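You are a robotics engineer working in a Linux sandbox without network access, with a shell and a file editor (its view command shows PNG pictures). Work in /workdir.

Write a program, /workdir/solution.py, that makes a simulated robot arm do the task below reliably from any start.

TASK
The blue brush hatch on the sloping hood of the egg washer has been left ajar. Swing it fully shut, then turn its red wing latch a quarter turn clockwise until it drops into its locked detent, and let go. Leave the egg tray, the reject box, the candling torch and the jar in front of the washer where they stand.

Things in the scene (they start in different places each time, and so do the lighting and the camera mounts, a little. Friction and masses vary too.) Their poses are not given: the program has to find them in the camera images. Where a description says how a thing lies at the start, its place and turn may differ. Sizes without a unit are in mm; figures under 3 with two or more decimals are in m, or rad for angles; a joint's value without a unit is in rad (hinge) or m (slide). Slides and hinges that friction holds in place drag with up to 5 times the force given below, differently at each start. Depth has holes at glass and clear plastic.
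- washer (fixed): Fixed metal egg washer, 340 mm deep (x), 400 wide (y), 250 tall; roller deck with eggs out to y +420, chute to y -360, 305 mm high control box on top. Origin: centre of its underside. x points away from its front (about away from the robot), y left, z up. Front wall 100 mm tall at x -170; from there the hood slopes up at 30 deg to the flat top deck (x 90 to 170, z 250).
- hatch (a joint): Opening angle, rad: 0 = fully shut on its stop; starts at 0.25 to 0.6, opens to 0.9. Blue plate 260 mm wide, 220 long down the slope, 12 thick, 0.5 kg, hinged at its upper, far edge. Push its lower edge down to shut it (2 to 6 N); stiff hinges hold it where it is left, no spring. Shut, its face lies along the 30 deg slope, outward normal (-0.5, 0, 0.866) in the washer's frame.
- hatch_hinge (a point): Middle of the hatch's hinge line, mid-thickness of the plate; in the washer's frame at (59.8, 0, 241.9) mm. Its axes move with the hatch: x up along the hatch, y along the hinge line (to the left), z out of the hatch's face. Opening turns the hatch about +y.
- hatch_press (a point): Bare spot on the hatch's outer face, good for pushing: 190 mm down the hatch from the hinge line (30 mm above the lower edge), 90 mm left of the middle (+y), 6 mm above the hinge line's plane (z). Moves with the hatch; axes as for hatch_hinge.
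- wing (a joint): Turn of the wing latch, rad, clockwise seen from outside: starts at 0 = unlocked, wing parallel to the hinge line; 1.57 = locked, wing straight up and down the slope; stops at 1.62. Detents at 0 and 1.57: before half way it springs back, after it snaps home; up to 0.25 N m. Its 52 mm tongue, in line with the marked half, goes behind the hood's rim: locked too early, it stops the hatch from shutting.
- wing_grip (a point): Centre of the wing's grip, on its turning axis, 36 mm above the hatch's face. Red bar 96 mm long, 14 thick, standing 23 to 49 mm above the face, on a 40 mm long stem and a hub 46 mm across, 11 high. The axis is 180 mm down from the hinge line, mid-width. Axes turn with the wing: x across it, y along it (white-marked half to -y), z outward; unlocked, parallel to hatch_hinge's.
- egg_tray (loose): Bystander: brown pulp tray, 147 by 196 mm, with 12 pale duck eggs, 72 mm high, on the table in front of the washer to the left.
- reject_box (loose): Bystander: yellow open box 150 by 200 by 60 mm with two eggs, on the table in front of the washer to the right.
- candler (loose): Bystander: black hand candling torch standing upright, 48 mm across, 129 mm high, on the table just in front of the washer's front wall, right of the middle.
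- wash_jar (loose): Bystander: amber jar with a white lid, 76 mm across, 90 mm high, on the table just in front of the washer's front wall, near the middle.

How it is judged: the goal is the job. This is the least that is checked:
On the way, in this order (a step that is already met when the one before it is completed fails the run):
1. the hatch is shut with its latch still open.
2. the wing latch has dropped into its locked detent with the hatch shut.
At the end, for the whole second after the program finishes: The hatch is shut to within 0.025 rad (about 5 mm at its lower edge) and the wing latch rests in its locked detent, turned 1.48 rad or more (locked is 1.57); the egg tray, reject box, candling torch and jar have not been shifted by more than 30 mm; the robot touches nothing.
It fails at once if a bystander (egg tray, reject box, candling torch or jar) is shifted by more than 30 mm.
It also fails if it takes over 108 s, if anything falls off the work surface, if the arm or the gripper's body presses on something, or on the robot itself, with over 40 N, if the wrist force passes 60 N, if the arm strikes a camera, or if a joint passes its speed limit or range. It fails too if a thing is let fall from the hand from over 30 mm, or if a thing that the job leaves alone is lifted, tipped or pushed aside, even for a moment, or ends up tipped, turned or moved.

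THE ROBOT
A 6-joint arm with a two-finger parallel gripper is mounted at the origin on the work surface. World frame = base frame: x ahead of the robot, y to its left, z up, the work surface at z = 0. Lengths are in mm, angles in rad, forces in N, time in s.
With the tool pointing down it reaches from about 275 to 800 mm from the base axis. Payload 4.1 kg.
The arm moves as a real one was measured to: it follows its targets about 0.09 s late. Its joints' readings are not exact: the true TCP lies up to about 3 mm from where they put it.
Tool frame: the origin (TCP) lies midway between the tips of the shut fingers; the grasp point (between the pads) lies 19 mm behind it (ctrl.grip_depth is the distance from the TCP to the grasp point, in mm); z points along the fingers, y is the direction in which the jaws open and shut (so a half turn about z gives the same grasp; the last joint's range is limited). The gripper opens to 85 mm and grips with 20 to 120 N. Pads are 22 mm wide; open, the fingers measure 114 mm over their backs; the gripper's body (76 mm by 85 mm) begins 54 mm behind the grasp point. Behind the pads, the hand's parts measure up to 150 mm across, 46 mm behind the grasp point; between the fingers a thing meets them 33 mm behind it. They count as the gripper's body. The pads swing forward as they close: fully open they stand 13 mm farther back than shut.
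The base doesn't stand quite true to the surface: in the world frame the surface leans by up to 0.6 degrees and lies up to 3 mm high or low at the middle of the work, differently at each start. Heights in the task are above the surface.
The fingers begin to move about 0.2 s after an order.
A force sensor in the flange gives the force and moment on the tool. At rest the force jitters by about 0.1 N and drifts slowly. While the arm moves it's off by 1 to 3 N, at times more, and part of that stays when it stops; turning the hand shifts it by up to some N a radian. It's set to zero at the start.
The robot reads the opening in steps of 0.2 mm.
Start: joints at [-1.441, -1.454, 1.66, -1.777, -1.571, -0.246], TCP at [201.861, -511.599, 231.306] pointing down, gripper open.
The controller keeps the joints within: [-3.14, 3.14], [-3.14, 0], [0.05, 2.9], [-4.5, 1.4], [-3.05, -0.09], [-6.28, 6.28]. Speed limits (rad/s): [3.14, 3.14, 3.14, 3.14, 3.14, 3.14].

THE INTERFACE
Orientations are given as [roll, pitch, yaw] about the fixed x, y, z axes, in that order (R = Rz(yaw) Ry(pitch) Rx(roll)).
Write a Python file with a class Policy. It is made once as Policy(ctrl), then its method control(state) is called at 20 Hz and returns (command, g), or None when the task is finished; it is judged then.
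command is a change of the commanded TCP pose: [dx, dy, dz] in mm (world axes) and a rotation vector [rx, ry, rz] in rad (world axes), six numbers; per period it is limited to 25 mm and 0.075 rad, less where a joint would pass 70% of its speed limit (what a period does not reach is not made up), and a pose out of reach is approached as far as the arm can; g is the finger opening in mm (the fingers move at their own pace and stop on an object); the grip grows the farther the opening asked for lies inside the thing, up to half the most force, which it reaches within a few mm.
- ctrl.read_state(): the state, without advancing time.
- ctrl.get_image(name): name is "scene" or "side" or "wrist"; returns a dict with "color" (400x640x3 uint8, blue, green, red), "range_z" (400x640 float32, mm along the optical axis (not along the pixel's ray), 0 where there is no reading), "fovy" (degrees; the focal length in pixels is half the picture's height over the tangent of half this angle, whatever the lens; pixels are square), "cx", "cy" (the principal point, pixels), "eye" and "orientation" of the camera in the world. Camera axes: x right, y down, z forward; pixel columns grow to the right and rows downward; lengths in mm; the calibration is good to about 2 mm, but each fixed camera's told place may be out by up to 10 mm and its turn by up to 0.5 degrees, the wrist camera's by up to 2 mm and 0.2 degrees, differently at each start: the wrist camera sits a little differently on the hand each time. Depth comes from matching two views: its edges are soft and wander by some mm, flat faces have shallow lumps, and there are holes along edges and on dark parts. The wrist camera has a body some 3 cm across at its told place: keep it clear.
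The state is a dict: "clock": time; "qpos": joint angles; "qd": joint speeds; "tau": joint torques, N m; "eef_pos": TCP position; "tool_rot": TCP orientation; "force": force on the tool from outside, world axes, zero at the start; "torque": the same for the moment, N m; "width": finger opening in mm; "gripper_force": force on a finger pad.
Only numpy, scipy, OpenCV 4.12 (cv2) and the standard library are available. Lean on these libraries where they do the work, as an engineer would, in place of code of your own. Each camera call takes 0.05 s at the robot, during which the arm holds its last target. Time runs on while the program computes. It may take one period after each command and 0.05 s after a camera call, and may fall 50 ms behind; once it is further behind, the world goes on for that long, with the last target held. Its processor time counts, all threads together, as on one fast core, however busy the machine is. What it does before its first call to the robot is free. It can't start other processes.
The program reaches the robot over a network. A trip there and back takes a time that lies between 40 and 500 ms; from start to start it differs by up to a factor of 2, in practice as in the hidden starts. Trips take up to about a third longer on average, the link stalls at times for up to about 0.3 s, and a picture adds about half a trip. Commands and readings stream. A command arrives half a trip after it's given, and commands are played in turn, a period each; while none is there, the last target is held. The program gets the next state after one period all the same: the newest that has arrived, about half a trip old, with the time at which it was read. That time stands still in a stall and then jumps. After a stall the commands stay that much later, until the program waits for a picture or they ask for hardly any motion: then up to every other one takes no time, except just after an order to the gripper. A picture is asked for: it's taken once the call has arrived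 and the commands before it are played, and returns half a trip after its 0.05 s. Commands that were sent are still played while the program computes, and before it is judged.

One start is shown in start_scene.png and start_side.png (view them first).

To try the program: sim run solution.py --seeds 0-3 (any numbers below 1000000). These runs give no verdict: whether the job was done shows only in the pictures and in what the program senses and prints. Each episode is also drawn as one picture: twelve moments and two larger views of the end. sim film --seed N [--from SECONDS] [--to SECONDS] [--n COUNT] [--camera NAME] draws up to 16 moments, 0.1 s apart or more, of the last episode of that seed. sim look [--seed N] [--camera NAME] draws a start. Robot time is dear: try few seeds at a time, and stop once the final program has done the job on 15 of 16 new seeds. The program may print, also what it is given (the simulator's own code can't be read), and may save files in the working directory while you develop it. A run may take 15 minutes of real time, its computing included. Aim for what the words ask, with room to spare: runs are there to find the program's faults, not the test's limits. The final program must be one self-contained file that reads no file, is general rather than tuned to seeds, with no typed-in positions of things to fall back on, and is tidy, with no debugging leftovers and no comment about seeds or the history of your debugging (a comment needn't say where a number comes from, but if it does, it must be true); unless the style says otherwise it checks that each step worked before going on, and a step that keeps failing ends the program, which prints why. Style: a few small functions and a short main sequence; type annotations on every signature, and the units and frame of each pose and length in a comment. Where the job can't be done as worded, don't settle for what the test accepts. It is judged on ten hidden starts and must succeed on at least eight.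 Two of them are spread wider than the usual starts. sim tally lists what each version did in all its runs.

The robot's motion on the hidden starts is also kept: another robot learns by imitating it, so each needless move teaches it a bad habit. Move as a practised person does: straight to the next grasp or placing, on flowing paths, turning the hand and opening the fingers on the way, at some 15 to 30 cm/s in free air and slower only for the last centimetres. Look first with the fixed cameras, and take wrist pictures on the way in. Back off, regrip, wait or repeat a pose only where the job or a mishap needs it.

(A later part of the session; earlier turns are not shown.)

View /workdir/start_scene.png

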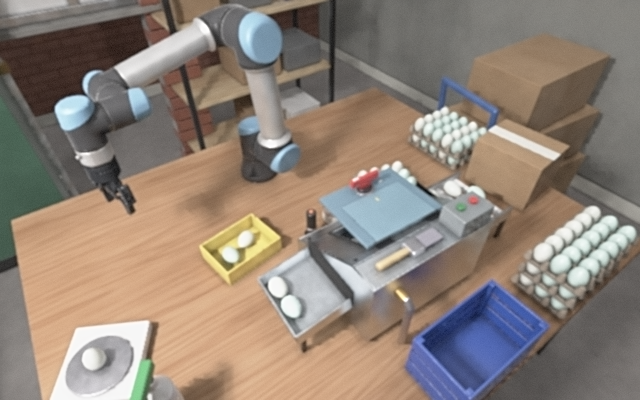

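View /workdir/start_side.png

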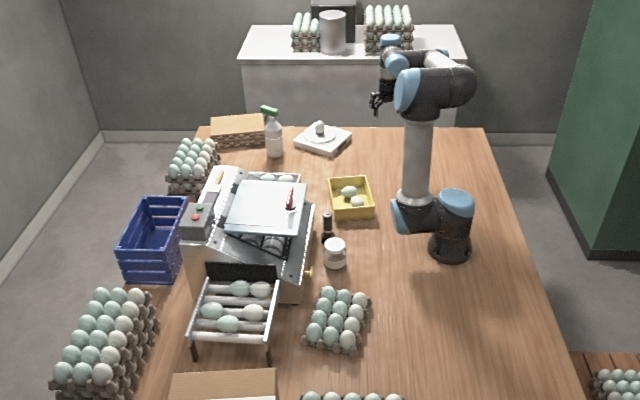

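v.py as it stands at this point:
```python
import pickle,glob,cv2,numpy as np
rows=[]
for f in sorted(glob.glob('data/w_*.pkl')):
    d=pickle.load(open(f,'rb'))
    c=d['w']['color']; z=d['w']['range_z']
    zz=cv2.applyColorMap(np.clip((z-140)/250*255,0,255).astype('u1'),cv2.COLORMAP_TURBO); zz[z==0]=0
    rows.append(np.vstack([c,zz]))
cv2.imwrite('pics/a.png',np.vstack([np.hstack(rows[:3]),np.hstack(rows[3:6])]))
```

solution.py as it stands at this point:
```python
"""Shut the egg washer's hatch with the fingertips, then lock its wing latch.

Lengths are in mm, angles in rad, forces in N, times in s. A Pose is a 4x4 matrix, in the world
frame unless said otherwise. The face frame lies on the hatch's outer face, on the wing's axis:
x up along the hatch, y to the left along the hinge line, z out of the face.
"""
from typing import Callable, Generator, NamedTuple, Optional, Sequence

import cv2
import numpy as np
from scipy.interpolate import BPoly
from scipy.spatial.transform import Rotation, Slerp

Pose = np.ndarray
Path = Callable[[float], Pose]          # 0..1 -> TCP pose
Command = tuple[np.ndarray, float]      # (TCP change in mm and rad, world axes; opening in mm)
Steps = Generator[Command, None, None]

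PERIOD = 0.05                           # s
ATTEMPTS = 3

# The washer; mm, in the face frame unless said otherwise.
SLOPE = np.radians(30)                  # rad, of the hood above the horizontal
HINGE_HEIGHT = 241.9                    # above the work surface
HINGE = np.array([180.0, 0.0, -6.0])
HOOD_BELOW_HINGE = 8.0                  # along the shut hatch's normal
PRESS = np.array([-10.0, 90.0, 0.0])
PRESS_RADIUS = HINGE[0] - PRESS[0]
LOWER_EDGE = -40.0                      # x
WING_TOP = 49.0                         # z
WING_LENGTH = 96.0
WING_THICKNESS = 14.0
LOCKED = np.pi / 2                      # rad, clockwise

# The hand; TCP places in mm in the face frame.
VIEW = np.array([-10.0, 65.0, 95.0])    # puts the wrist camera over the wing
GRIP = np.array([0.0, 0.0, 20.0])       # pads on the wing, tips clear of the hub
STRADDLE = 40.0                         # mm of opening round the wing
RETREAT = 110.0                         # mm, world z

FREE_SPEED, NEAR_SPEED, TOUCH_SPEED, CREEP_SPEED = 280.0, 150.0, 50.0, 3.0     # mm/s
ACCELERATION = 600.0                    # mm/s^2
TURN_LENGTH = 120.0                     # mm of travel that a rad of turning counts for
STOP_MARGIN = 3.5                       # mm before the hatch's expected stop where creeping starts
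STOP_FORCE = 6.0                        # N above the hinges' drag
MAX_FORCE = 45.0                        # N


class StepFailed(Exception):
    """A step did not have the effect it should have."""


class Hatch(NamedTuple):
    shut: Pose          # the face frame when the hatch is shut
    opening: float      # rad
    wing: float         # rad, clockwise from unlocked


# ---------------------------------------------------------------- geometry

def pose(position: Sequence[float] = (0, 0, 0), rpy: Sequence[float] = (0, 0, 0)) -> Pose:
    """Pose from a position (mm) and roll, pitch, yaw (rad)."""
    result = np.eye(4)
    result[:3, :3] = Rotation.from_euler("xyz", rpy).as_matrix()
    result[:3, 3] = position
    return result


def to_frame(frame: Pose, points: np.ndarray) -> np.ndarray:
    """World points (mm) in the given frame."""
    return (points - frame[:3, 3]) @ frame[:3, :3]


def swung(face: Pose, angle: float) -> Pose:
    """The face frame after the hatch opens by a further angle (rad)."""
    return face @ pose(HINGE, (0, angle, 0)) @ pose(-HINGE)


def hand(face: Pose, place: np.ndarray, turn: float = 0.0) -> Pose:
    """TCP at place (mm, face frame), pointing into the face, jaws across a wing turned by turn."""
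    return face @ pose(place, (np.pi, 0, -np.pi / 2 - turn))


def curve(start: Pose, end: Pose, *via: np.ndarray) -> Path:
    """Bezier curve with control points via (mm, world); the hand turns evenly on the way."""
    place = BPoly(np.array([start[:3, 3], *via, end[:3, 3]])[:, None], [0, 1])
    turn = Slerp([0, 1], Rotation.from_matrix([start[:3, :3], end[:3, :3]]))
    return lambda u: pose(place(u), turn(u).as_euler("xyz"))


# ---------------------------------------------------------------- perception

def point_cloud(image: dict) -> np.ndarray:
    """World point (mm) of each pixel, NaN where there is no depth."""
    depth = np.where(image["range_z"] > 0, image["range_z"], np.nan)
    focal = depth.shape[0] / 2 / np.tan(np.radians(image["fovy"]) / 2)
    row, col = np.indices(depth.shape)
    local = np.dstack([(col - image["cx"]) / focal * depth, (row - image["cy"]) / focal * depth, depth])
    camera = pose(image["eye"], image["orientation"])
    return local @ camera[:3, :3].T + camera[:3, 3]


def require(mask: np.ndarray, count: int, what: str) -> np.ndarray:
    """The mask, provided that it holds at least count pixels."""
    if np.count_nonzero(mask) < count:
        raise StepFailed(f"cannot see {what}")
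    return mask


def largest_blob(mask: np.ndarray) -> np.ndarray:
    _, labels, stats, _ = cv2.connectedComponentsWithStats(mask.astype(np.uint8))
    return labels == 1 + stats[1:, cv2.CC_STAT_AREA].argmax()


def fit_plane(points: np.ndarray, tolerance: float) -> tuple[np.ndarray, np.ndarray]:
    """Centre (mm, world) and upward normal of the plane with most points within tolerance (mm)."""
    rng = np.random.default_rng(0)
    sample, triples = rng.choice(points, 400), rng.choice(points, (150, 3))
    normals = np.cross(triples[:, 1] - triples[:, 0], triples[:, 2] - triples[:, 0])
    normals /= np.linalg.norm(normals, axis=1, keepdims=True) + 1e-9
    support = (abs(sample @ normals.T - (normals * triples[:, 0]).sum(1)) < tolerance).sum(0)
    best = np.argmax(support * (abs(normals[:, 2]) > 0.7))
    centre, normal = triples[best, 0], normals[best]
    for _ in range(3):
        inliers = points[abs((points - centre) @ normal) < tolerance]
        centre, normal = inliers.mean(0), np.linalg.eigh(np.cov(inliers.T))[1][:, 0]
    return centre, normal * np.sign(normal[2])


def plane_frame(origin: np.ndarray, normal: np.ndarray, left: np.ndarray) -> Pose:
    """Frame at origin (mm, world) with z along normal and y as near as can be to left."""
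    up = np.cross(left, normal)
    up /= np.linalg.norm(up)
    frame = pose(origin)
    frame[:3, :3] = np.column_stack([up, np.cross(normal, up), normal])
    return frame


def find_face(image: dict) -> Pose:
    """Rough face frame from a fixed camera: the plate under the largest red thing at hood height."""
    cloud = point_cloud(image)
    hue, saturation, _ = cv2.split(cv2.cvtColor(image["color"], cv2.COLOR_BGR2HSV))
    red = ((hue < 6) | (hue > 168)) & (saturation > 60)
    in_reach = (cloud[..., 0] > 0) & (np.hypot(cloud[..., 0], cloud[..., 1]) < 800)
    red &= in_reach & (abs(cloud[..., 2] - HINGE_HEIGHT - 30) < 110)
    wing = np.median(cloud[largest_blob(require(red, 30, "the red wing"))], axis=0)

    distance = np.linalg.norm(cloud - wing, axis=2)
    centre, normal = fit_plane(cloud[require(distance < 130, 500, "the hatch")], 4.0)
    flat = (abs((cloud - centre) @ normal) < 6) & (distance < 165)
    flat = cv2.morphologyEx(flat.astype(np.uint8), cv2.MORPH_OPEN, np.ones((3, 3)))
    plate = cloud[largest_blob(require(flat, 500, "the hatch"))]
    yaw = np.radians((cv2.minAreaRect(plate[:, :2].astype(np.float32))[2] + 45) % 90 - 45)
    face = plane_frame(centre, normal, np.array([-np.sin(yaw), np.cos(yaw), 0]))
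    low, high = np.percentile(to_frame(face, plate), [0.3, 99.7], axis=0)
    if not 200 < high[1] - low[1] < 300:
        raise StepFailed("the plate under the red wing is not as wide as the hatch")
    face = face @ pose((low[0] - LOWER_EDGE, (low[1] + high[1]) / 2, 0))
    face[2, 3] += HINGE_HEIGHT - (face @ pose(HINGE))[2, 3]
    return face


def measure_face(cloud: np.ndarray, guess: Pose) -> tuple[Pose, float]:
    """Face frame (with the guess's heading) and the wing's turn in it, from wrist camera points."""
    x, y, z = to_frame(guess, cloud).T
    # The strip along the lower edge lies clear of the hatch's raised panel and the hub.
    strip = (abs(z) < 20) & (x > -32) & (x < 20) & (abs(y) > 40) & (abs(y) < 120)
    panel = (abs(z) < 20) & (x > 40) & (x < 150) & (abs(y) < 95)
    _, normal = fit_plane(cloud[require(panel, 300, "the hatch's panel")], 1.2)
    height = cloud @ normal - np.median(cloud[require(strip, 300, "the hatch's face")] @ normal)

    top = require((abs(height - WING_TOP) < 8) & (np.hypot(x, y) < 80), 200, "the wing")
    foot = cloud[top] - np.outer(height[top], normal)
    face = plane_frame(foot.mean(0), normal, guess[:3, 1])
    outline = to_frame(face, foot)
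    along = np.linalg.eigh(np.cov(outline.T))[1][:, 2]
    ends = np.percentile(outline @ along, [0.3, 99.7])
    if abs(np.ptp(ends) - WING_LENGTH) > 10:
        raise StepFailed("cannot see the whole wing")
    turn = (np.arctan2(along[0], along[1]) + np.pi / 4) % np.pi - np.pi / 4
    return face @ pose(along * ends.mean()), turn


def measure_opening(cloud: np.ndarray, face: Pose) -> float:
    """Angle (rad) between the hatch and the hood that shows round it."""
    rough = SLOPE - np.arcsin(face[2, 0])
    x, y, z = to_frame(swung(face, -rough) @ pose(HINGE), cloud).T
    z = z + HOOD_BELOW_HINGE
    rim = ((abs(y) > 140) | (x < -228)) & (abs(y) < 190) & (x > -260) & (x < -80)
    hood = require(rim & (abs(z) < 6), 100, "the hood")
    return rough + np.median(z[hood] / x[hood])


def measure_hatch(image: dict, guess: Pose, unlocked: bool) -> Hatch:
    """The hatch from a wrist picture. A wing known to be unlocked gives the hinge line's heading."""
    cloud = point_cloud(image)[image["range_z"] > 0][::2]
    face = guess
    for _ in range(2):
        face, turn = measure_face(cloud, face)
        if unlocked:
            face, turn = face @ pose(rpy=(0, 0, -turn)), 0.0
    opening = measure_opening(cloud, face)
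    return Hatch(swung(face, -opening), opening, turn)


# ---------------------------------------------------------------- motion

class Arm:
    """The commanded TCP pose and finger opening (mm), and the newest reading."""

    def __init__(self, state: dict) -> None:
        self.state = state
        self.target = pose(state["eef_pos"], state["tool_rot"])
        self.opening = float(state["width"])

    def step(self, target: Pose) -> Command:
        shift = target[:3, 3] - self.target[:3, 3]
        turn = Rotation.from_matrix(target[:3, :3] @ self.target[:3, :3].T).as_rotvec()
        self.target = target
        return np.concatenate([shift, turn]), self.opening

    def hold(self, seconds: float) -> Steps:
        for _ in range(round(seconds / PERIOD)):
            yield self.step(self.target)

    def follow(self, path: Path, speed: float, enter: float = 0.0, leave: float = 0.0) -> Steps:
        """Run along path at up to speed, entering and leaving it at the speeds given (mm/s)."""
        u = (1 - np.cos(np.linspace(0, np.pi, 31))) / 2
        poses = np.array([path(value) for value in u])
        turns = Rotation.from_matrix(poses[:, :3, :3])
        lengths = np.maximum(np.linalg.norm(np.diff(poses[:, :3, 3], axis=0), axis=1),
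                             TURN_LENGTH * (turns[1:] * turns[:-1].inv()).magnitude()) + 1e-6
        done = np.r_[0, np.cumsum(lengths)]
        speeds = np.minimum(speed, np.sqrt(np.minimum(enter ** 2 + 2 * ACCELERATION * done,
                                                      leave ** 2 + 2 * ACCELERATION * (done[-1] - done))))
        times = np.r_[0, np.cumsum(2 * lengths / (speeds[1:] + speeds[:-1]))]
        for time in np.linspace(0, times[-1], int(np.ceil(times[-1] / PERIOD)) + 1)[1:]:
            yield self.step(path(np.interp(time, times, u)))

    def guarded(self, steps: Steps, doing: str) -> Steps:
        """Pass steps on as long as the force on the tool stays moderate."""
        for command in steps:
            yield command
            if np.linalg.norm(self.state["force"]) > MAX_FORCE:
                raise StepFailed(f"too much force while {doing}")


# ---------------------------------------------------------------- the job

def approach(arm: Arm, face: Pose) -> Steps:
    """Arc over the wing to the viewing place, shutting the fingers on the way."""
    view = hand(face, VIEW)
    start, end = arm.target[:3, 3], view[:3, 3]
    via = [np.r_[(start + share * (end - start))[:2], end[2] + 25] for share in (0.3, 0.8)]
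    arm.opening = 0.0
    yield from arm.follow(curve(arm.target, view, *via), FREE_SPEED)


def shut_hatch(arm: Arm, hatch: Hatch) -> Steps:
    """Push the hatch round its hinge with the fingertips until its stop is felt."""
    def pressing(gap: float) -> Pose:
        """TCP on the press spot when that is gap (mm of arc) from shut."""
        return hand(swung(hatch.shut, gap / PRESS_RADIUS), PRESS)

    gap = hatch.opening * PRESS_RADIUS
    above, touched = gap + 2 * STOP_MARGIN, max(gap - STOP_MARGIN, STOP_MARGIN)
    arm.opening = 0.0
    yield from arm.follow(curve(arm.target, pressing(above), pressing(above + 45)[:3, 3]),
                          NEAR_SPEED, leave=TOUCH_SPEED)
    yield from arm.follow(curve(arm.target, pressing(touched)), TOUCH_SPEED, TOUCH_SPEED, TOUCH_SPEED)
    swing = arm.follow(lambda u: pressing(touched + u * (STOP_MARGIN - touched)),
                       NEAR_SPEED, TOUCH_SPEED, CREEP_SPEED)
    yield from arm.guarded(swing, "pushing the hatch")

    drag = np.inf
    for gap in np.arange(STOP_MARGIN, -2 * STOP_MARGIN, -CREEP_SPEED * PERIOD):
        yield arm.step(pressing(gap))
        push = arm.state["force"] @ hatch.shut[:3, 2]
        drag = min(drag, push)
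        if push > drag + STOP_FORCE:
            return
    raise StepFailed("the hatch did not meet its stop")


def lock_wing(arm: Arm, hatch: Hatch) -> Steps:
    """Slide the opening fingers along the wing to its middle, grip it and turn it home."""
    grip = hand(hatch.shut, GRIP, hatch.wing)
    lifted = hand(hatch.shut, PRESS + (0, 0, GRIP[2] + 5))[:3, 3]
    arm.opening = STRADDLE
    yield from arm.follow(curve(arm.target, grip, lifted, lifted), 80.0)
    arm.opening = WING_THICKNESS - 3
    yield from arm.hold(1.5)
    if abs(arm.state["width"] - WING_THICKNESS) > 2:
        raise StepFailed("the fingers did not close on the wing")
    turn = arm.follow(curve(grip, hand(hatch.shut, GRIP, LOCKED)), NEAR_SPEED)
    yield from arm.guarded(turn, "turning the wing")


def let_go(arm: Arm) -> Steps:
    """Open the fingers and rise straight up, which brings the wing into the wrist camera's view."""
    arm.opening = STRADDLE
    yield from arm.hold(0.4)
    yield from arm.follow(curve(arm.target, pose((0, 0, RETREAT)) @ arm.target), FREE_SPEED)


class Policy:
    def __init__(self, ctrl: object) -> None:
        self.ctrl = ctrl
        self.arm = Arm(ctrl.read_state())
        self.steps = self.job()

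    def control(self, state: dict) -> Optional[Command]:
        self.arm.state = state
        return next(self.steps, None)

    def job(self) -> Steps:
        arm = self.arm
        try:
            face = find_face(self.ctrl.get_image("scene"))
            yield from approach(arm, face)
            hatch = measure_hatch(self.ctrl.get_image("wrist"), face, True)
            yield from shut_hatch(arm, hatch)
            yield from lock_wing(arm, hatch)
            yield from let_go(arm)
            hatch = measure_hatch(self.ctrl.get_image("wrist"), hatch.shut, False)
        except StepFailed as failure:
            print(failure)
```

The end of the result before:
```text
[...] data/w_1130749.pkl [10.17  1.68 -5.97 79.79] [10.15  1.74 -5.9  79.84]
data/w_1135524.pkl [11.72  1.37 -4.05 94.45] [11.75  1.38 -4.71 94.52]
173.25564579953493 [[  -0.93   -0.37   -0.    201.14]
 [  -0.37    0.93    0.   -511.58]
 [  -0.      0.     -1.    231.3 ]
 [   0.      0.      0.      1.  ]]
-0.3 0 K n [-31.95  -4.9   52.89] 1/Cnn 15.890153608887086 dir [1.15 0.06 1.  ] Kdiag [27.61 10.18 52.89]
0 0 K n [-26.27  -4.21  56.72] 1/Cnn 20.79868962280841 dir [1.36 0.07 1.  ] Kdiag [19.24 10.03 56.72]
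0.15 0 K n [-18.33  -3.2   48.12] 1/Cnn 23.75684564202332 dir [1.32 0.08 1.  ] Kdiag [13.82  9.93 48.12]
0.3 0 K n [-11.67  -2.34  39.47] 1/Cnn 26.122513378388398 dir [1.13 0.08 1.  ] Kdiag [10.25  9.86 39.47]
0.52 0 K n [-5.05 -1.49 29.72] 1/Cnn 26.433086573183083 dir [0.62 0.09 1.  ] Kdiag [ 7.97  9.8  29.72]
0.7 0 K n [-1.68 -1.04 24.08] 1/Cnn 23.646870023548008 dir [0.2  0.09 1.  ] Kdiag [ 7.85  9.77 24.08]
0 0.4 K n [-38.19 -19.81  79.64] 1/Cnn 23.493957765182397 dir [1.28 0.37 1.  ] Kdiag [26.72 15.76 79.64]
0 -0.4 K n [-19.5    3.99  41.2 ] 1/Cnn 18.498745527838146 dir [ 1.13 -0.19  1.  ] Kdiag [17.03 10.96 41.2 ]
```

```bash
cd /workdir; cat > ed.py <<'E'
s=open('solution.py').read()
a=s.index('STRADDLE = '); b=s.index('class StepFailed')
s=s[:a]+'''STRADDLE = 36.0                         # mm of opening round the wing
SQUEEZE = 0.8                           # mm inside the wing: a light grip that lets the pads slide
PAD_SIDE = 11.0                         # mm, tool x of the pads' side that faces the wrist camera
RETREAT = 110.0                         # mm, world z

FREE_SPEED, NEAR_SPEED, TOUCH_SPEED, CREEP_SPEED = 280.0, 150.0, 50.0, 3.0     # mm/s
SLIDE_SPEED = 120.0                     # mm/s: leaves the fingers time to open before the wing
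ACCELERATION = 600.0                    # mm/s^2
TURN_LENGTH = 120.0                     # mm of travel that a rad of turning counts for
STOP_MARGIN = 2.5                       # mm before the hatch's expected stop where creeping starts
STOP_WINDOW = 8.0                       # mm either side of the expected stop in which it may be felt
CREEP_SLANT = 2.0                       # mm down the slope per mm of creep: the arm yields more so
STOP_FORCE = 5.0                        # N above the hinges' drag
MAX_FORCE = 50.0                        # N
SHUT_TOLERANCE, WING_TOLERANCE = 0.015, 0.07    # rad


'''+s[b:]
a=s.index('def measure_hatch'); b=s.index('    face = guess\n')
s=s[:a]+'''def mount_error(image: dict, tcp: Pose) -> np.ndarray:
    """How far the wrist camera sees the shut pads beside their true place (mm, tool frame)."""
    x, y, z = to_frame(tcp, point_cloud(image)[image["range_z"] > 0]).T
    tips = (abs(x - PAD_SIDE) < 5) & (abs(y) < 12) & (z > -28) & (z < -8)
    side = np.median(x[require(tips & (abs(y) < 4), 50, "the fingertips")])
    middle = np.percentile(y[tips & (abs(x - side) < 1.2)], [10, 90]).mean()
    return np.array([side - PAD_SIDE, middle, 0.0])


def measure_hatch(image: dict, guess: Pose, shut_hand: Optional[Pose] = None) -> Hatch:
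    """The hatch from a wrist picture, given a guess of its face frame.

    For the first look, shut_hand is the TCP pose: the shut pads then correct the camera's place,
    and the wing, still unlocked, corrects the guess's heading.
    """
    cloud = point_cloud(image)[image["range_z"] > 0][::2]
    if shut_hand is not None:
        cloud = cloud - shut_hand[:3, :3] @ mount_error(image, shut_hand)
'''+s[b:].replace('if unlocked:','if shut_hand is not None:')
s=s.replace('''

# ---------------------------------------------------------------- motion
''','''

def look(ctrl: Any, camera: str, measure: Callable[..., Seen], *hints: Pose) -> Seen:
    """What measure finds in a picture from camera; a picture that it fails on is taken again."""
    for _ in range(ATTEMPTS - 1):
        try:
            return measure(ctrl.get_image(camera), *hints)
        except StepFailed as failure:
            print(f"Looking again: {failure}.")
    return measure(ctrl.get_image(camera), *hints)


# ---------------------------------------------------------------- motion
''')
s=s.replace('from typing import Callable, Generator, NamedTuple, Optional, Sequence','from itertools import chain\nfrom typing import Any, Callable, Generator, Iterable, NamedTuple, Optional, Sequence, TypeVar')
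s=s.replace('Steps = Generator[Command, None, None]\n','Steps = Generator[Command, None, None]\nSeen = TypeVar("Seen")\n').replace('steps: Steps, doing','steps: Iterable[Command], doing')
s=s.replace('''view, *via), FREE_SPEED)
''','''view, *via), FREE_SPEED)
    yield from arm.hold(0.1)
''')
s=s[:s.index('def shut_hatch')]+'''def creep(arm: Arm, shut: Pose) -> Steps:
    """Inch the fingertips into the nearly shut hatch, waiting whenever the readings stall."""
    inch = pose(shut[:3, :3] @ (-CREEP_SLANT, 0, -1) * CREEP_SPEED * PERIOD)
    clocks = [None, None]
    while to_frame(shut, arm.target[:3, 3])[2] > -STOP_WINDOW:
        clocks.append(arm.state["clock"])
        yield arm.step(arm.target if clocks[-1] == clocks[-3] else inch @ arm.target)


def shut_hatch(arm: Arm, hatch: Hatch) -> Steps:
    """Push the hatch round its hinge with the fingertips until its stop is felt."""
    def pressing(gap: float) -> Pose:
        """TCP on the press spot when that is gap (mm of arc) from shut."""
        return hand(swung(hatch.shut, gap / PRESS_RADIUS), PRESS)

    ajar = hatch.opening * PRESS_RADIUS
    above, touched = ajar + STOP_WINDOW, max(ajar - STOP_MARGIN, STOP_MARGIN)
    arm.opening = 0.0
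    yield from arm.follow(curve(arm.target, pressing(above), pressing(above + 45)[:3, 3]),
                          NEAR_SPEED, leave=TOUCH_SPEED)
    yield from arm.follow(curve(arm.target, pressing(touched)), TOUCH_SPEED, TOUCH_SPEED, TOUCH_SPEED)
    swing = arm.follow(lambda u: pressing(touched + u * (STOP_MARGIN - touched)),
                       NEAR_SPEED, TOUCH_SPEED, CREEP_SPEED)
    drags = [arm.state["force"] @ hatch.shut[:3, 2]]
    for command in arm.guarded(chain(swing, creep(arm, hatch.shut)), "pushing the hatch"):
        yield command
        height = to_frame(hatch.shut, arm.state["eef_pos"])[2]
        push = arm.state["force"] @ hatch.shut[:3, 2]
        if STOP_WINDOW < height < 0.8 * touched:
            drags.append(push)
        elif height < STOP_WINDOW and push > np.median(drags) + STOP_FORCE:
            return
    raise StepFailed("the hatch did not meet its stop")


def grip_wing(arm: Arm, shut: Pose) -> Generator[Command, None, bool]:
    """Lift off, slide the open fingers along the wing and close them; True if they hold it."""
    grip = hand(shut, GRIP)
    lifted = hand(shut, np.array([GRIP[0], PRESS[1], GRIP[2] + 5]))[:3, 3]
    arm.opening = STRADDLE
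    for command in arm.follow(curve(arm.target, grip, lifted, lifted), SLIDE_SPEED):
        yield command
        if np.linalg.norm(arm.target[:3, 3] - grip[:3, 3]) < 12:    # the fingers start late
            arm.opening = WING_THICKNESS - SQUEEZE
    for command in arm.hold(2.0):
        yield command
        if abs(arm.state["width"] - WING_THICKNESS) < 2 and arm.state["gripper_force"] > 3:
            return True
    return False


def turn_wing(arm: Arm, shut: Pose) -> Steps:
    """Turn the gripped wing to its locked detent."""
    turn = arm.follow(curve(arm.target, hand(shut, GRIP, LOCKED)), NEAR_SPEED)
    yield from arm.guarded(turn, "turning the wing")


def let_go(arm: Arm) -> Steps:
    """Open the fingers and rise straight up, which brings the wing into the wrist camera's view."""
    arm.opening = STRADDLE
    yield from arm.hold(0.2)
    yield from arm.follow(curve(arm.target, pose((0, 0, RETREAT)) @ arm.target), FREE_SPEED)


def job(ctrl: Any, arm: Arm) -> Steps:
    face = look(ctrl, "scene", find_face)
    yield from approach(arm, face)
    hatch = look(ctrl, "wrist", measure_hatch, face, arm.target)
    for _ in range(ATTEMPTS):
        try:
            yield from shut_hatch(arm, hatch)
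            if (yield from grip_wing(arm, hatch.shut)):
                yield from turn_wing(arm, hatch.shut)
        except StepFailed:
            yield from let_go(arm)
            raise
        yield from let_go(arm)
        hatch = look(ctrl, "wrist", measure_hatch, hatch.shut)
        found = f"hatch at {hatch.opening:.3f} rad, wing at {hatch.wing:.2f} rad"
        if hatch.opening < SHUT_TOLERANCE and hatch.wing > LOCKED - WING_TOLERANCE:
            print(f"Shut and locked: {found}.")
            return
        if hatch.wing > WING_TOLERANCE:
            raise StepFailed(f"the latch is jammed: {found}")
        print(f"Still unlocked: {found}.")
    raise StepFailed(f"the wing would not lock in {ATTEMPTS} attempts")


class Policy:
    def __init__(self, ctrl: Any) -> None:
        self.arm = Arm(ctrl.read_state())
        self.steps = job(ctrl, self.arm)

    def control(self, state: dict) -> Optional[Command]:
        self.arm.state = state
        try:
            return next(self.steps, None)
        except StepFailed as failure:
            print(f"Giving up: {failure}.")
            return None
'''
open('solution.py','w').write(s)
E
python3 ed.py
cat > sm.py <<'E'
import pickle,sys,glob,os,numpy as np
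from solution import *
np.set_printoptions(precision=1,suppress=True,floatmode='fixed',linewidth=200)
for f in sys.argv[1:]:
    L=pickle.load(open(f,'rb')); S=L['hatch'][0][0]; R=S[:3,:3]; lg=L['log']
    P=np.array([to_frame(S,l[0]['eef_pos']) for l in lg]); F=np.array([l[0]['force']@R for l in lg]); n=np.linalg.norm(F,axis=1)
    T=[l[1] for l in lg if 'approach' in l[3]][-1]; im=L['img'][1]; e=mount_error(im,T)
    x,y,z=(to_frame(T,point_cloud(im)[im['range_z']>0])-e).T
    tz=np.percentile(z[(abs(x-11)<1.2)&(abs(y)<5)&(z>-28)&(z<8)],97)
    pr=(P[:,1]>85)&(P[:,2]<30); dr=np.median(F[pr&(P[:,2]>2)&(np.arange(len(P))<P[:,2][60:].argmin()+60),2]) 
    pr&=np.arange(len(P))>60; dr=np.median(F[pr&(P[:,2]>2)&np.array(['shut' in l[3] for l in lg]),2])
    i=np.argmax(pr&(P[:,2]<8)&(F[:,2]>dr+5)); g=np.array([l[0]['gripper_force']>3 and l[0]['width']>10 for l in lg])
    print(f[7:-4],'mount',e[:2],'tipz %.1f drag %.1f stop %.1f'%(tz,dr,P[i,2]),'pk',F[np.argmax(n*pr)],'minx %.0f'%P[pr,0].min(),'grip',F[g][2],P[g][2],'end',F[g][-2],'pk %.0f gf %.0f'%(n[g].max(),np.median([l[0]['gripper_force'] for l,k in zip(lg,g) if k])),'d2',to_frame(S,L['hatch'][-1][0][:3,3]),'open %.2f'%L['hatch'][0][1])
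E
cat solution.py dbg_tail.py > dbg.py; sim run dbg.py --seeds 0-5 | tee out.txt | grep -v drawn; python3 sm.py $(grep -o 'data/r_.*pkl' out.txt)
```

```text
seed 0: ran (7.17 s)
  peaks (forces smoothed over 0.04 s; joint_speed as a share of its limit): {'wrist_N': 2.89, 'joint_speed': 0.26}
  printed:
    Looking again: cannot see the hood.
    Looking again: cannot see the hood.
    Giving up: cannot see the whole wing.
    data/r_1115195.pkl
seed 1: ran (13.23 s)
  peaks (forces smoothed over 0.04 s; joint_speed as a share of its limit): {'wrist_N': 31.28, 'joint_speed': 0.45}
  printed:
    hatch [543.2 -58.7 155.6] yaw 7.9 open 0.3618 wing 0.000
    hatch [544.1 -60.2 156.5] yaw 7.7 open 0.0027 wing 1.568
    Shut and locked: hatch at 0.003 rad, wing at 1.57 rad.
    data/r_1127743.pkl
seed 2: ran (14.22 s)
  peaks (forces smoothed over 0.04 s; joint_speed as a share of its limit): {'wrist_N': 31.77, 'joint_speed': 0.5}
  printed:
    hatch [509.7 -21.2 157.9] yaw -5.4 open 0.4585 wing 0.000
    Looking again: cannot see the whole wing.
    hatch [511.1 -20.8 158.3] yaw -5.4 open 0.0021 wing 1.568
    Shut and locked: hatch at 0.002 rad, wing at 1.57 rad.
    data/r_1130749.pkl
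seed 3: ran (13.82 s)
  peaks (forces smoothed over 0.04 s; joint_speed as a share of its limit): {'wrist_N': 30.97, 'joint_speed': 0.47}
  printed:
    hatch [555.7  51.7 157.6] yaw -0.3 open 0.2836 wing 0.000
    hatch [555.2  51.1 157.5] yaw -0.4 open 0.0014 wing 1.572
    Shut and locked: hatch at 0.001 rad, wing at 1.57 rad.
    data/r_1123949.pkl
seed 4: ran (6.46 s)
  peaks (forces smoothed over 0.04 s; joint_speed as a share of its limit): {'wrist_N': 2.3, 'joint_speed': 0.25}
  printed:
    Looking again: cannot see the whole wing.
    Looking again: cannot see the hood.
    Giving up: cannot see the whole wing.
    data/r_1135524.pkl
seed 5: ran (13.66 s)
  peaks (forces smoothed over 0.04 s; joint_speed as a share of its limit): {'wrist_N': 29.6, 'joint_speed': 0.48}
  printed:
    hatch [546.  -30.9 155.6] yaw 3.5 open 0.3649 wing 0.000
    hatch [545.2 -29.7 155.2] yaw 3.5 open 0.0015 wing 1.566
    Shut and locked: hatch at 0.001 rad, wing at 1.57 rad.
    data/r_1123548.pkl
6 run
Traceback (most recent call last):
  File "/workdir/sm.py", line 5, in <module>
    L=pickle.load(open(f,'rb')); S=L['hatch'][0][0]; R=S[:3,:3]; lg=L['log']
                                   ~~~~~~~~~~^^^
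IndexError: list index out of range
```

```bash
cd /workdir; python3 sm.py data/r_{1127743,1130749,1123949,1123548}.pkl; cat > v.py <<'E'
import pickle
from solution import *
np.set_printoptions(precision=1,suppress=True)
r=[]
for f,k in(('1115195',1),('1135524',1),('1130749',2)):
    L=pickle.load(open(f'data/r_{f}.pkl','rb')); im=L['img'][k]; g=find_face(L['img'][0]) if k==1 else L['hatch'][0][0]
    for j in range(k,len(L['img'])):
        P=to_frame(g,point_cloud(L['img'][j])); z=P[...,2]-np.nanmedian(P[...,2][(abs(P[...,2])<20)&(abs(P[...,0])<25)])
        m=(abs(z-49)<8)&(np.hypot(P[...,0],P[...,1])<80); print(f,m.sum(),np.percentile(P[m],[0,.3,2,98,99.7,100],axis=0).T[:2].ravel())
        if j==k: c=im['color'].copy(); c[cv2.dilate(m.astype('u1'),np.ones((2,2)))>0]=(0,255,0)
    r.append(np.vstack([im['color'],c]))
cv2.imwrite('pics/a.png',np.hstack(r))
E
python3 v.py
```

View /workdir/pics/a.png

```text
1127743 mount [-0.2  0.3] tipz -5.1 drag 4.6 stop 1.4 pk [17.4  3.5 20.3] minx -14 grip [ 2.7 -0.2 -1.1] [ 0.3 -0.0 20.1] end [ 16.1 -11.0 -16.2] pk 26 gf 22 d2 [ 1.0 -1.6  0.4] open 0.36
1130749 mount [-0.6  1.9] tipz -5.6 drag 3.5 stop -0.8 pk [14.7 -0.2 17.8] minx -18 grip [ 6.7 -0.7 -5.2] [ 0.5 -0.1 20.2] end [ 21.5 -13.3 -16.8] pk 30 gf 21 d2 [ 1.4  0.5 -0.2] open 0.46
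1123949 mount [1.3 1.8] tipz -7.2 drag 2.8 stop -0.8 pk [16.1 -0.7 16.9] minx -19 grip [ 0.6 -0.6  0.2] [ 0.1 -0.1 20.1] end [ 21.1 -16.0 -17.4] pk 32 gf 22 d2 [-0.5 -0.6  0.1] open 0.28
1123548 mount [1.9 1.9] tipz -5.3 drag 2.6 stop 1.3 pk [15.5  1.0 17.3] minx -15 grip [ 9.7 -1.0 -8.1] [ 0.8 -0.0 20.2] end [ 23.0 -11.1 -16.5] pk 31 gf 22 d2 [-0.9  1.3 -0.0] open 0.36
1115195 5404 [-15.  -10.8 -10.1   3.9   5.2  12.3 -43.1 -42.1 -40.   47.1  50.3  77.9]
1115195 5478 [-11.9 -10.8 -10.1   3.9   5.1  12.8 -43.5 -42.3 -40.3  47.4  50.9  78.6]
1115195 5418 [-14.  -10.7 -10.    3.8   5.    8.9 -43.6 -42.1 -40.1  47.   50.7  79.4]
1135524 4774 [-20.2 -13.8 -13.    0.7   1.7   2.4 -42.  -40.7 -38.4  49.3  65.4  77. ]
1135524 4828 [-14.4 -14.1 -13.2   0.8   1.9   8.9 -41.1 -40.1 -38.1  48.8  52.4  78.6]
1135524 4787 [-14.2 -13.7 -12.9   0.6   2.   12.6 -41.8 -40.5 -38.3  49.1  53.7  79.1]
1130749 3835 [-45.9 -44.3 -42.   44.6  60.   77.  -33.8  -7.2  -6.2   6.5   7.1  28.9]
1130749 3723 [-45.8 -44.4 -42.2  44.1  47.1  48.4  -7.5  -7.   -6.2   6.3   6.7   6.9]
```

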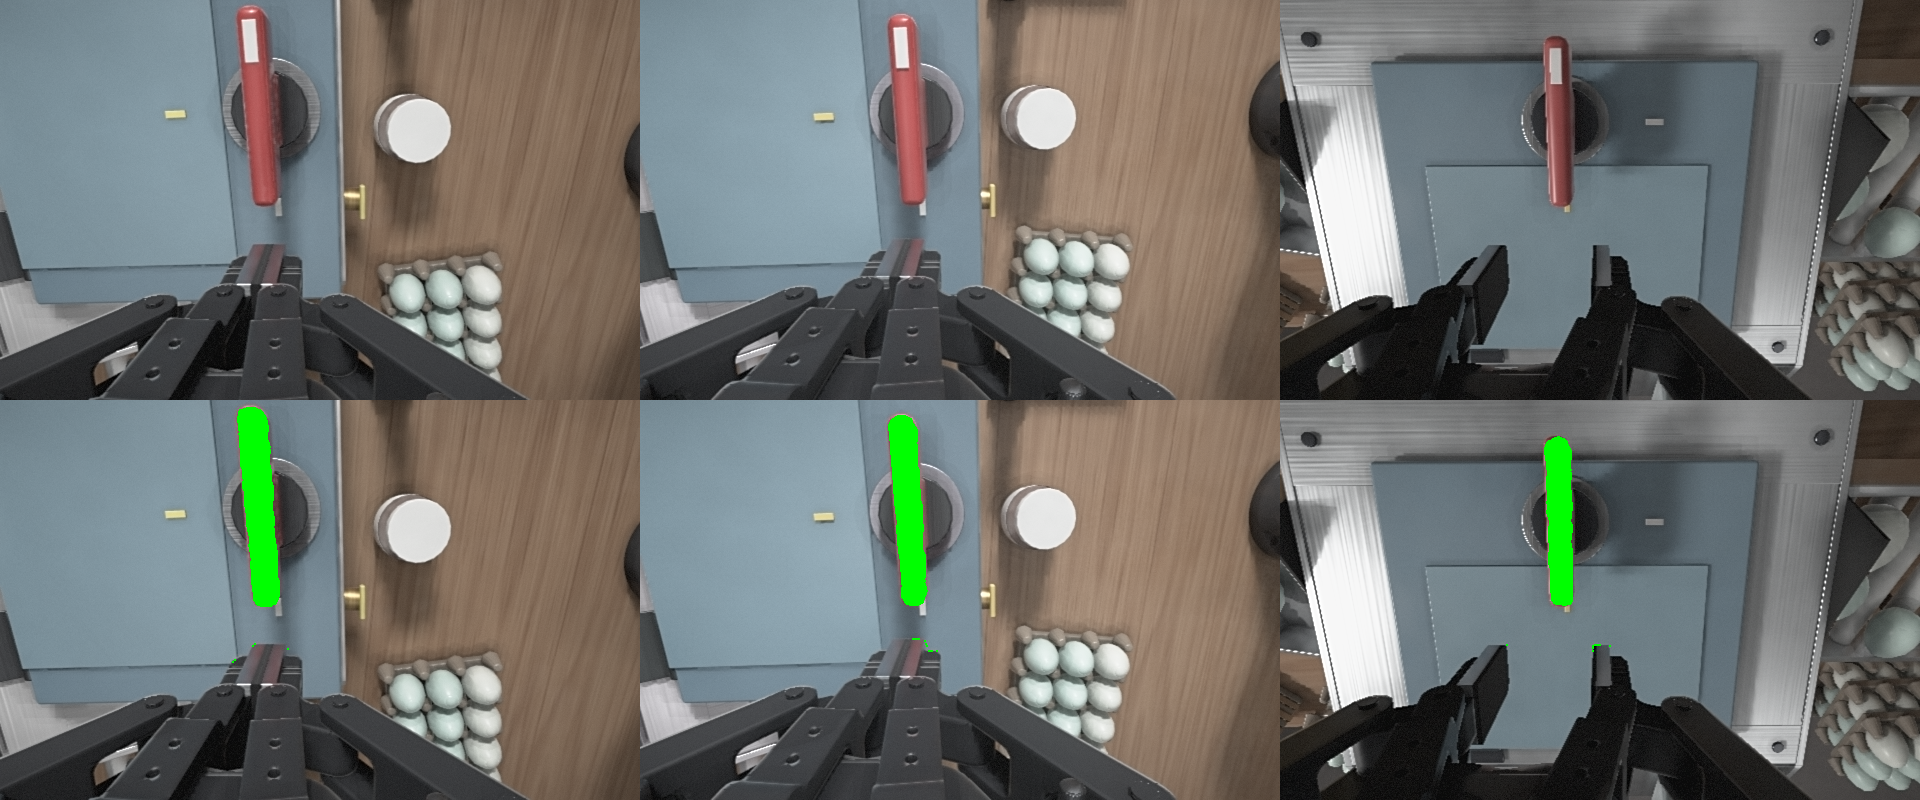

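```bash
cd /workdir; cat > ed.py <<'E'
s=open('solution.py').read()
def rep(a,b):
    global s
    assert s.count(a)==1,a
    s=s.replace(a,b)
rep('x, y, z = to_frame(guess, cloud).T','x, y, z = cv2.split(to_frame(guess, cloud))')
rep('x, y, z = to_frame(swung(face, -rough) @ pose(HINGE), cloud).T','x, y, z = cv2.split(to_frame(swung(face, -rough) @ pose(HINGE), cloud))')
rep('top = require((abs(height - WING_TOP) < 8) & (np.hypot(x, y) < 80), 200, "the wing")','top = largest_blob(require((abs(height - WING_TOP) < 8) & (np.hypot(x, y) < 90), 400, "the wing"))')
rep('point_cloud(image)[image["range_z"] > 0][::2]','point_cloud(image)')
rep('WING_LENGTH) > 10','WING_LENGTH) > 12')
rep('VIEW = np.array([-10.0, 65.0, 95.0])    # puts the wrist camera over the wing','''VIEW = np.array([-10.0, 65.0, 110.0])   # puts the wrist camera over the wing
VIEW_SHIFT = np.array([-90.0, 0, 0])    # per rad of opening: to see the hood past the lower edge''')
rep('view = hand(face, VIEW)','view = hand(face, VIEW + VIEW_SHIFT * opening_by_tilt(face))')
rep('end[2] + 25]','end[2] + 15]')
rep('''def hand(''','''def opening_by_tilt(face: Pose) -> float:
    """The hatch's opening (rad) if the washer stands level."""
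    return SLOPE - np.arcsin(face[2, 0])


def hand(''')
rep('rough = SLOPE - np.arcsin(face[2, 0])','rough = opening_by_tilt(face)')
rep('the hood that shows round it."""','the hood round it; by its tilt if it hides the hood."""')
rep('''    hood = require(rim & (abs(z) < 6), 100, "the hood")
    return rough + np.median(z[hood] / x[hood])''','''    hood = rim & (abs(z) < 6)
    return rough + np.median(z[hood] / x[hood]) if hood.sum() > 300 else rough''')
rep('STOP_MARGIN = 2.5','STOP_MARGIN = 3.5')
open('solution.py','w').write(s)
E
python3 ed.py; cat > off.py <<'E'
import pickle,sys,time
from solution import *
np.set_printoptions(precision=1,suppress=True)
for f in sys.argv[1:]:
    L=pickle.load(open(f,'rb')); T=[l[1] for l in L['log'] if 'approach' in l[3]][-1]; g=find_face(L['img'][0]); t=time.process_time()
    h=measure_hatch(L['img'][1],g,T); t=time.process_time()-t; e=mount_error(L['img'][1],T)
    x,y,z=cv2.split(to_frame(swung(h.shut,h.opening),point_cloud(L['img'][1])-T[:3,:3]@e)); m=largest_blob((abs(z-11)<2)&(np.hypot(x,y)<30)&(x<-9))
    h2=measure_hatch(L['img'][-1],h.shut); print(f,'%.2f'%t,to_frame(L['hatch'][0][0],h.shut[:3,3]),'2nd',to_frame(h.shut,h2.shut[:3,3]-L['log'][-1][1][:3,:3]@e),'hub y %.1f'%np.percentile(y[m],[2,98]).mean())
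E
OMP_NUM_THREADS=1 python3 off.py data/r_{1127743,1130749,1123949,1123548}.pkl
cat solution.py dbg_tail.py > dbg.py; sim run dbg.py --seeds 0,4,6,7 | tee out.txt | grep -v drawn; python3 sm.py $(grep -o 'data/r_.*pkl' out.txt);python3 off.py $(grep -o 'data/r_.*pkl' out.txt)
```

```text
data/r_1127743.pkl 0.08 [ 0.  -0.9  0. ] 2nd [ 0.7 -1.1  0.3] hub y -0.0
data/r_1130749.pkl 0.08 [-0. -0. -0.] 2nd [ 0.9 -1.4 -0.2] hub y -0.8
data/r_1123949.pkl 0.06 [ 0.  -1.4  0. ] 2nd [ 0.8 -1.1  0.1] hub y 0.5
data/r_1123548.pkl 0.06 [ 0.  -0.7  0. ] 2nd [ 0.8  0.  -0. ] hub y -0.4
seed 0: ran (15.38 s, 0.05 s of it while the program computed)
  peaks (forces smoothed over 0.04 s; joint_speed as a share of its limit): {'wrist_N': 33.38, 'joint_speed': 0.48}
  printed:
    hatch [521.9 -28.7 161.6] yaw 5.6 open 0.5368 wing 0.000
    hatch [522.7 -28.6 162.4] yaw 5.5 open 0.0021 wing 1.569
    Shut and locked: hatch at 0.002 rad, wing at 1.57 rad.
    data/r_1115195.pkl
seed 4: ran (13.9 s, 0.05 s of it while the program computed)
  peaks (forces smoothed over 0.04 s; joint_speed as a share of its limit): {'wrist_N': 46.27, 'joint_speed': 0.49}
  printed:
    hatch [535.4  23.6 157.7] yaw 4.5 open 0.5790 wing 0.000
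    hatch [536.7  23.2 158.4] yaw 4.3 open 0.0055 wing 1.570
    Shut and locked: hatch at 0.006 rad, wing at 1.57 rad.
    data/r_1135524.pkl
seed 6: ran (15.04 s, 0.07 s of it while the program computed)
  peaks (forces smoothed over 0.04 s; joint_speed as a share of its limit): {'wrist_N': 34.21, 'joint_speed': 0.51}
  printed:
    hatch [528.8  60.9 160.1] yaw 4.5 open 0.5997 wing 0.000
    hatch [529.1  61.1 160.7] yaw 4.3 open 0.0022 wing 1.565
    Shut and locked: hatch at 0.002 rad, wing at 1.56 rad.
    data/r_1124860.pkl
seed 7: ran (15.1 s, 0.06 s of it while the program computed)
  peaks (forces smoothed over 0.04 s; joint_speed as a share of its limit): {'wrist_N': 37.04, 'joint_speed': 0.5}
  printed:
    hatch [504.7  50.9 159.8] yaw 2.4 open 0.3932 wing 0.000
    hatch [505.6  50.2 160.5] yaw 2.4 open 0.0034 wing 1.570
    Shut and locked: hatch at 0.003 rad, wing at 1.57 rad.
    data/r_1101847.pkl
4 run
1115195 mount [0.2 2.5] tipz -6.1 drag 3.2 stop -1.1 pk [22.4  2.5 22.2] minx -21 grip [ 5.2 -0.3 -0.9] [ 0.3 -0.0 20.1] end [ 26.9 -23.1 -18.0] pk 40 gf 22 d2 [1.0 0.0 0.3] open 0.54
1135524 mount [1.3 1.8] tipz -4.0 drag 2.1 stop 1.5 pk [16.6  2.6 15.6] minx -16 grip [ 21.5   1.3 -14.2] [ 1.7 -0.0 20.6] end [ 39.4  -7.9 -23.1] pk 47 gf 22 d2 [ 1.5 -0.5 -0.0] open 0.58
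1124860 mount [0.9 2.3] tipz -6.4 drag 3.7 stop -0.8 pk [19.0  0.7 18.7] minx -20 grip [10.8 -0.5 -4.7] [ 0.7 -0.0 20.2] end [ 27.4 -17.0 -17.1] pk 37 gf 22 d2 [0.6 0.2 0.3] open 0.60
1101847 mount [1.0 1.0] tipz -6.2 drag 4.6 stop -0.3 pk [22.2 -0.4 19.7] minx -20 grip [12.5  0.1 -8.4] [ 1.0 -0.0 20.3] end [ 27.2 -15.0 -17.7] pk 36 gf 21 d2 [ 1.1 -0.7  0.1] open 0.39
data/r_1115195.pkl 0.22 [0. 0. 0.] 2nd [ 1.3 -2.5  0.3] hub y 0.2
data/r_1135524.pkl 0.25 [0. 0. 0.] 2nd [ 2.8 -2.3 -0. ] hub y 0.2
data/r_1124860.pkl 0.24 [0. 0. 0.] 2nd [ 1.5 -2.   0.3] hub y -0.6
data/r_1101847.pkl 0.24 [0. 0. 0.] 2nd [ 2.1 -1.8  0.1] hub y -0.6
```

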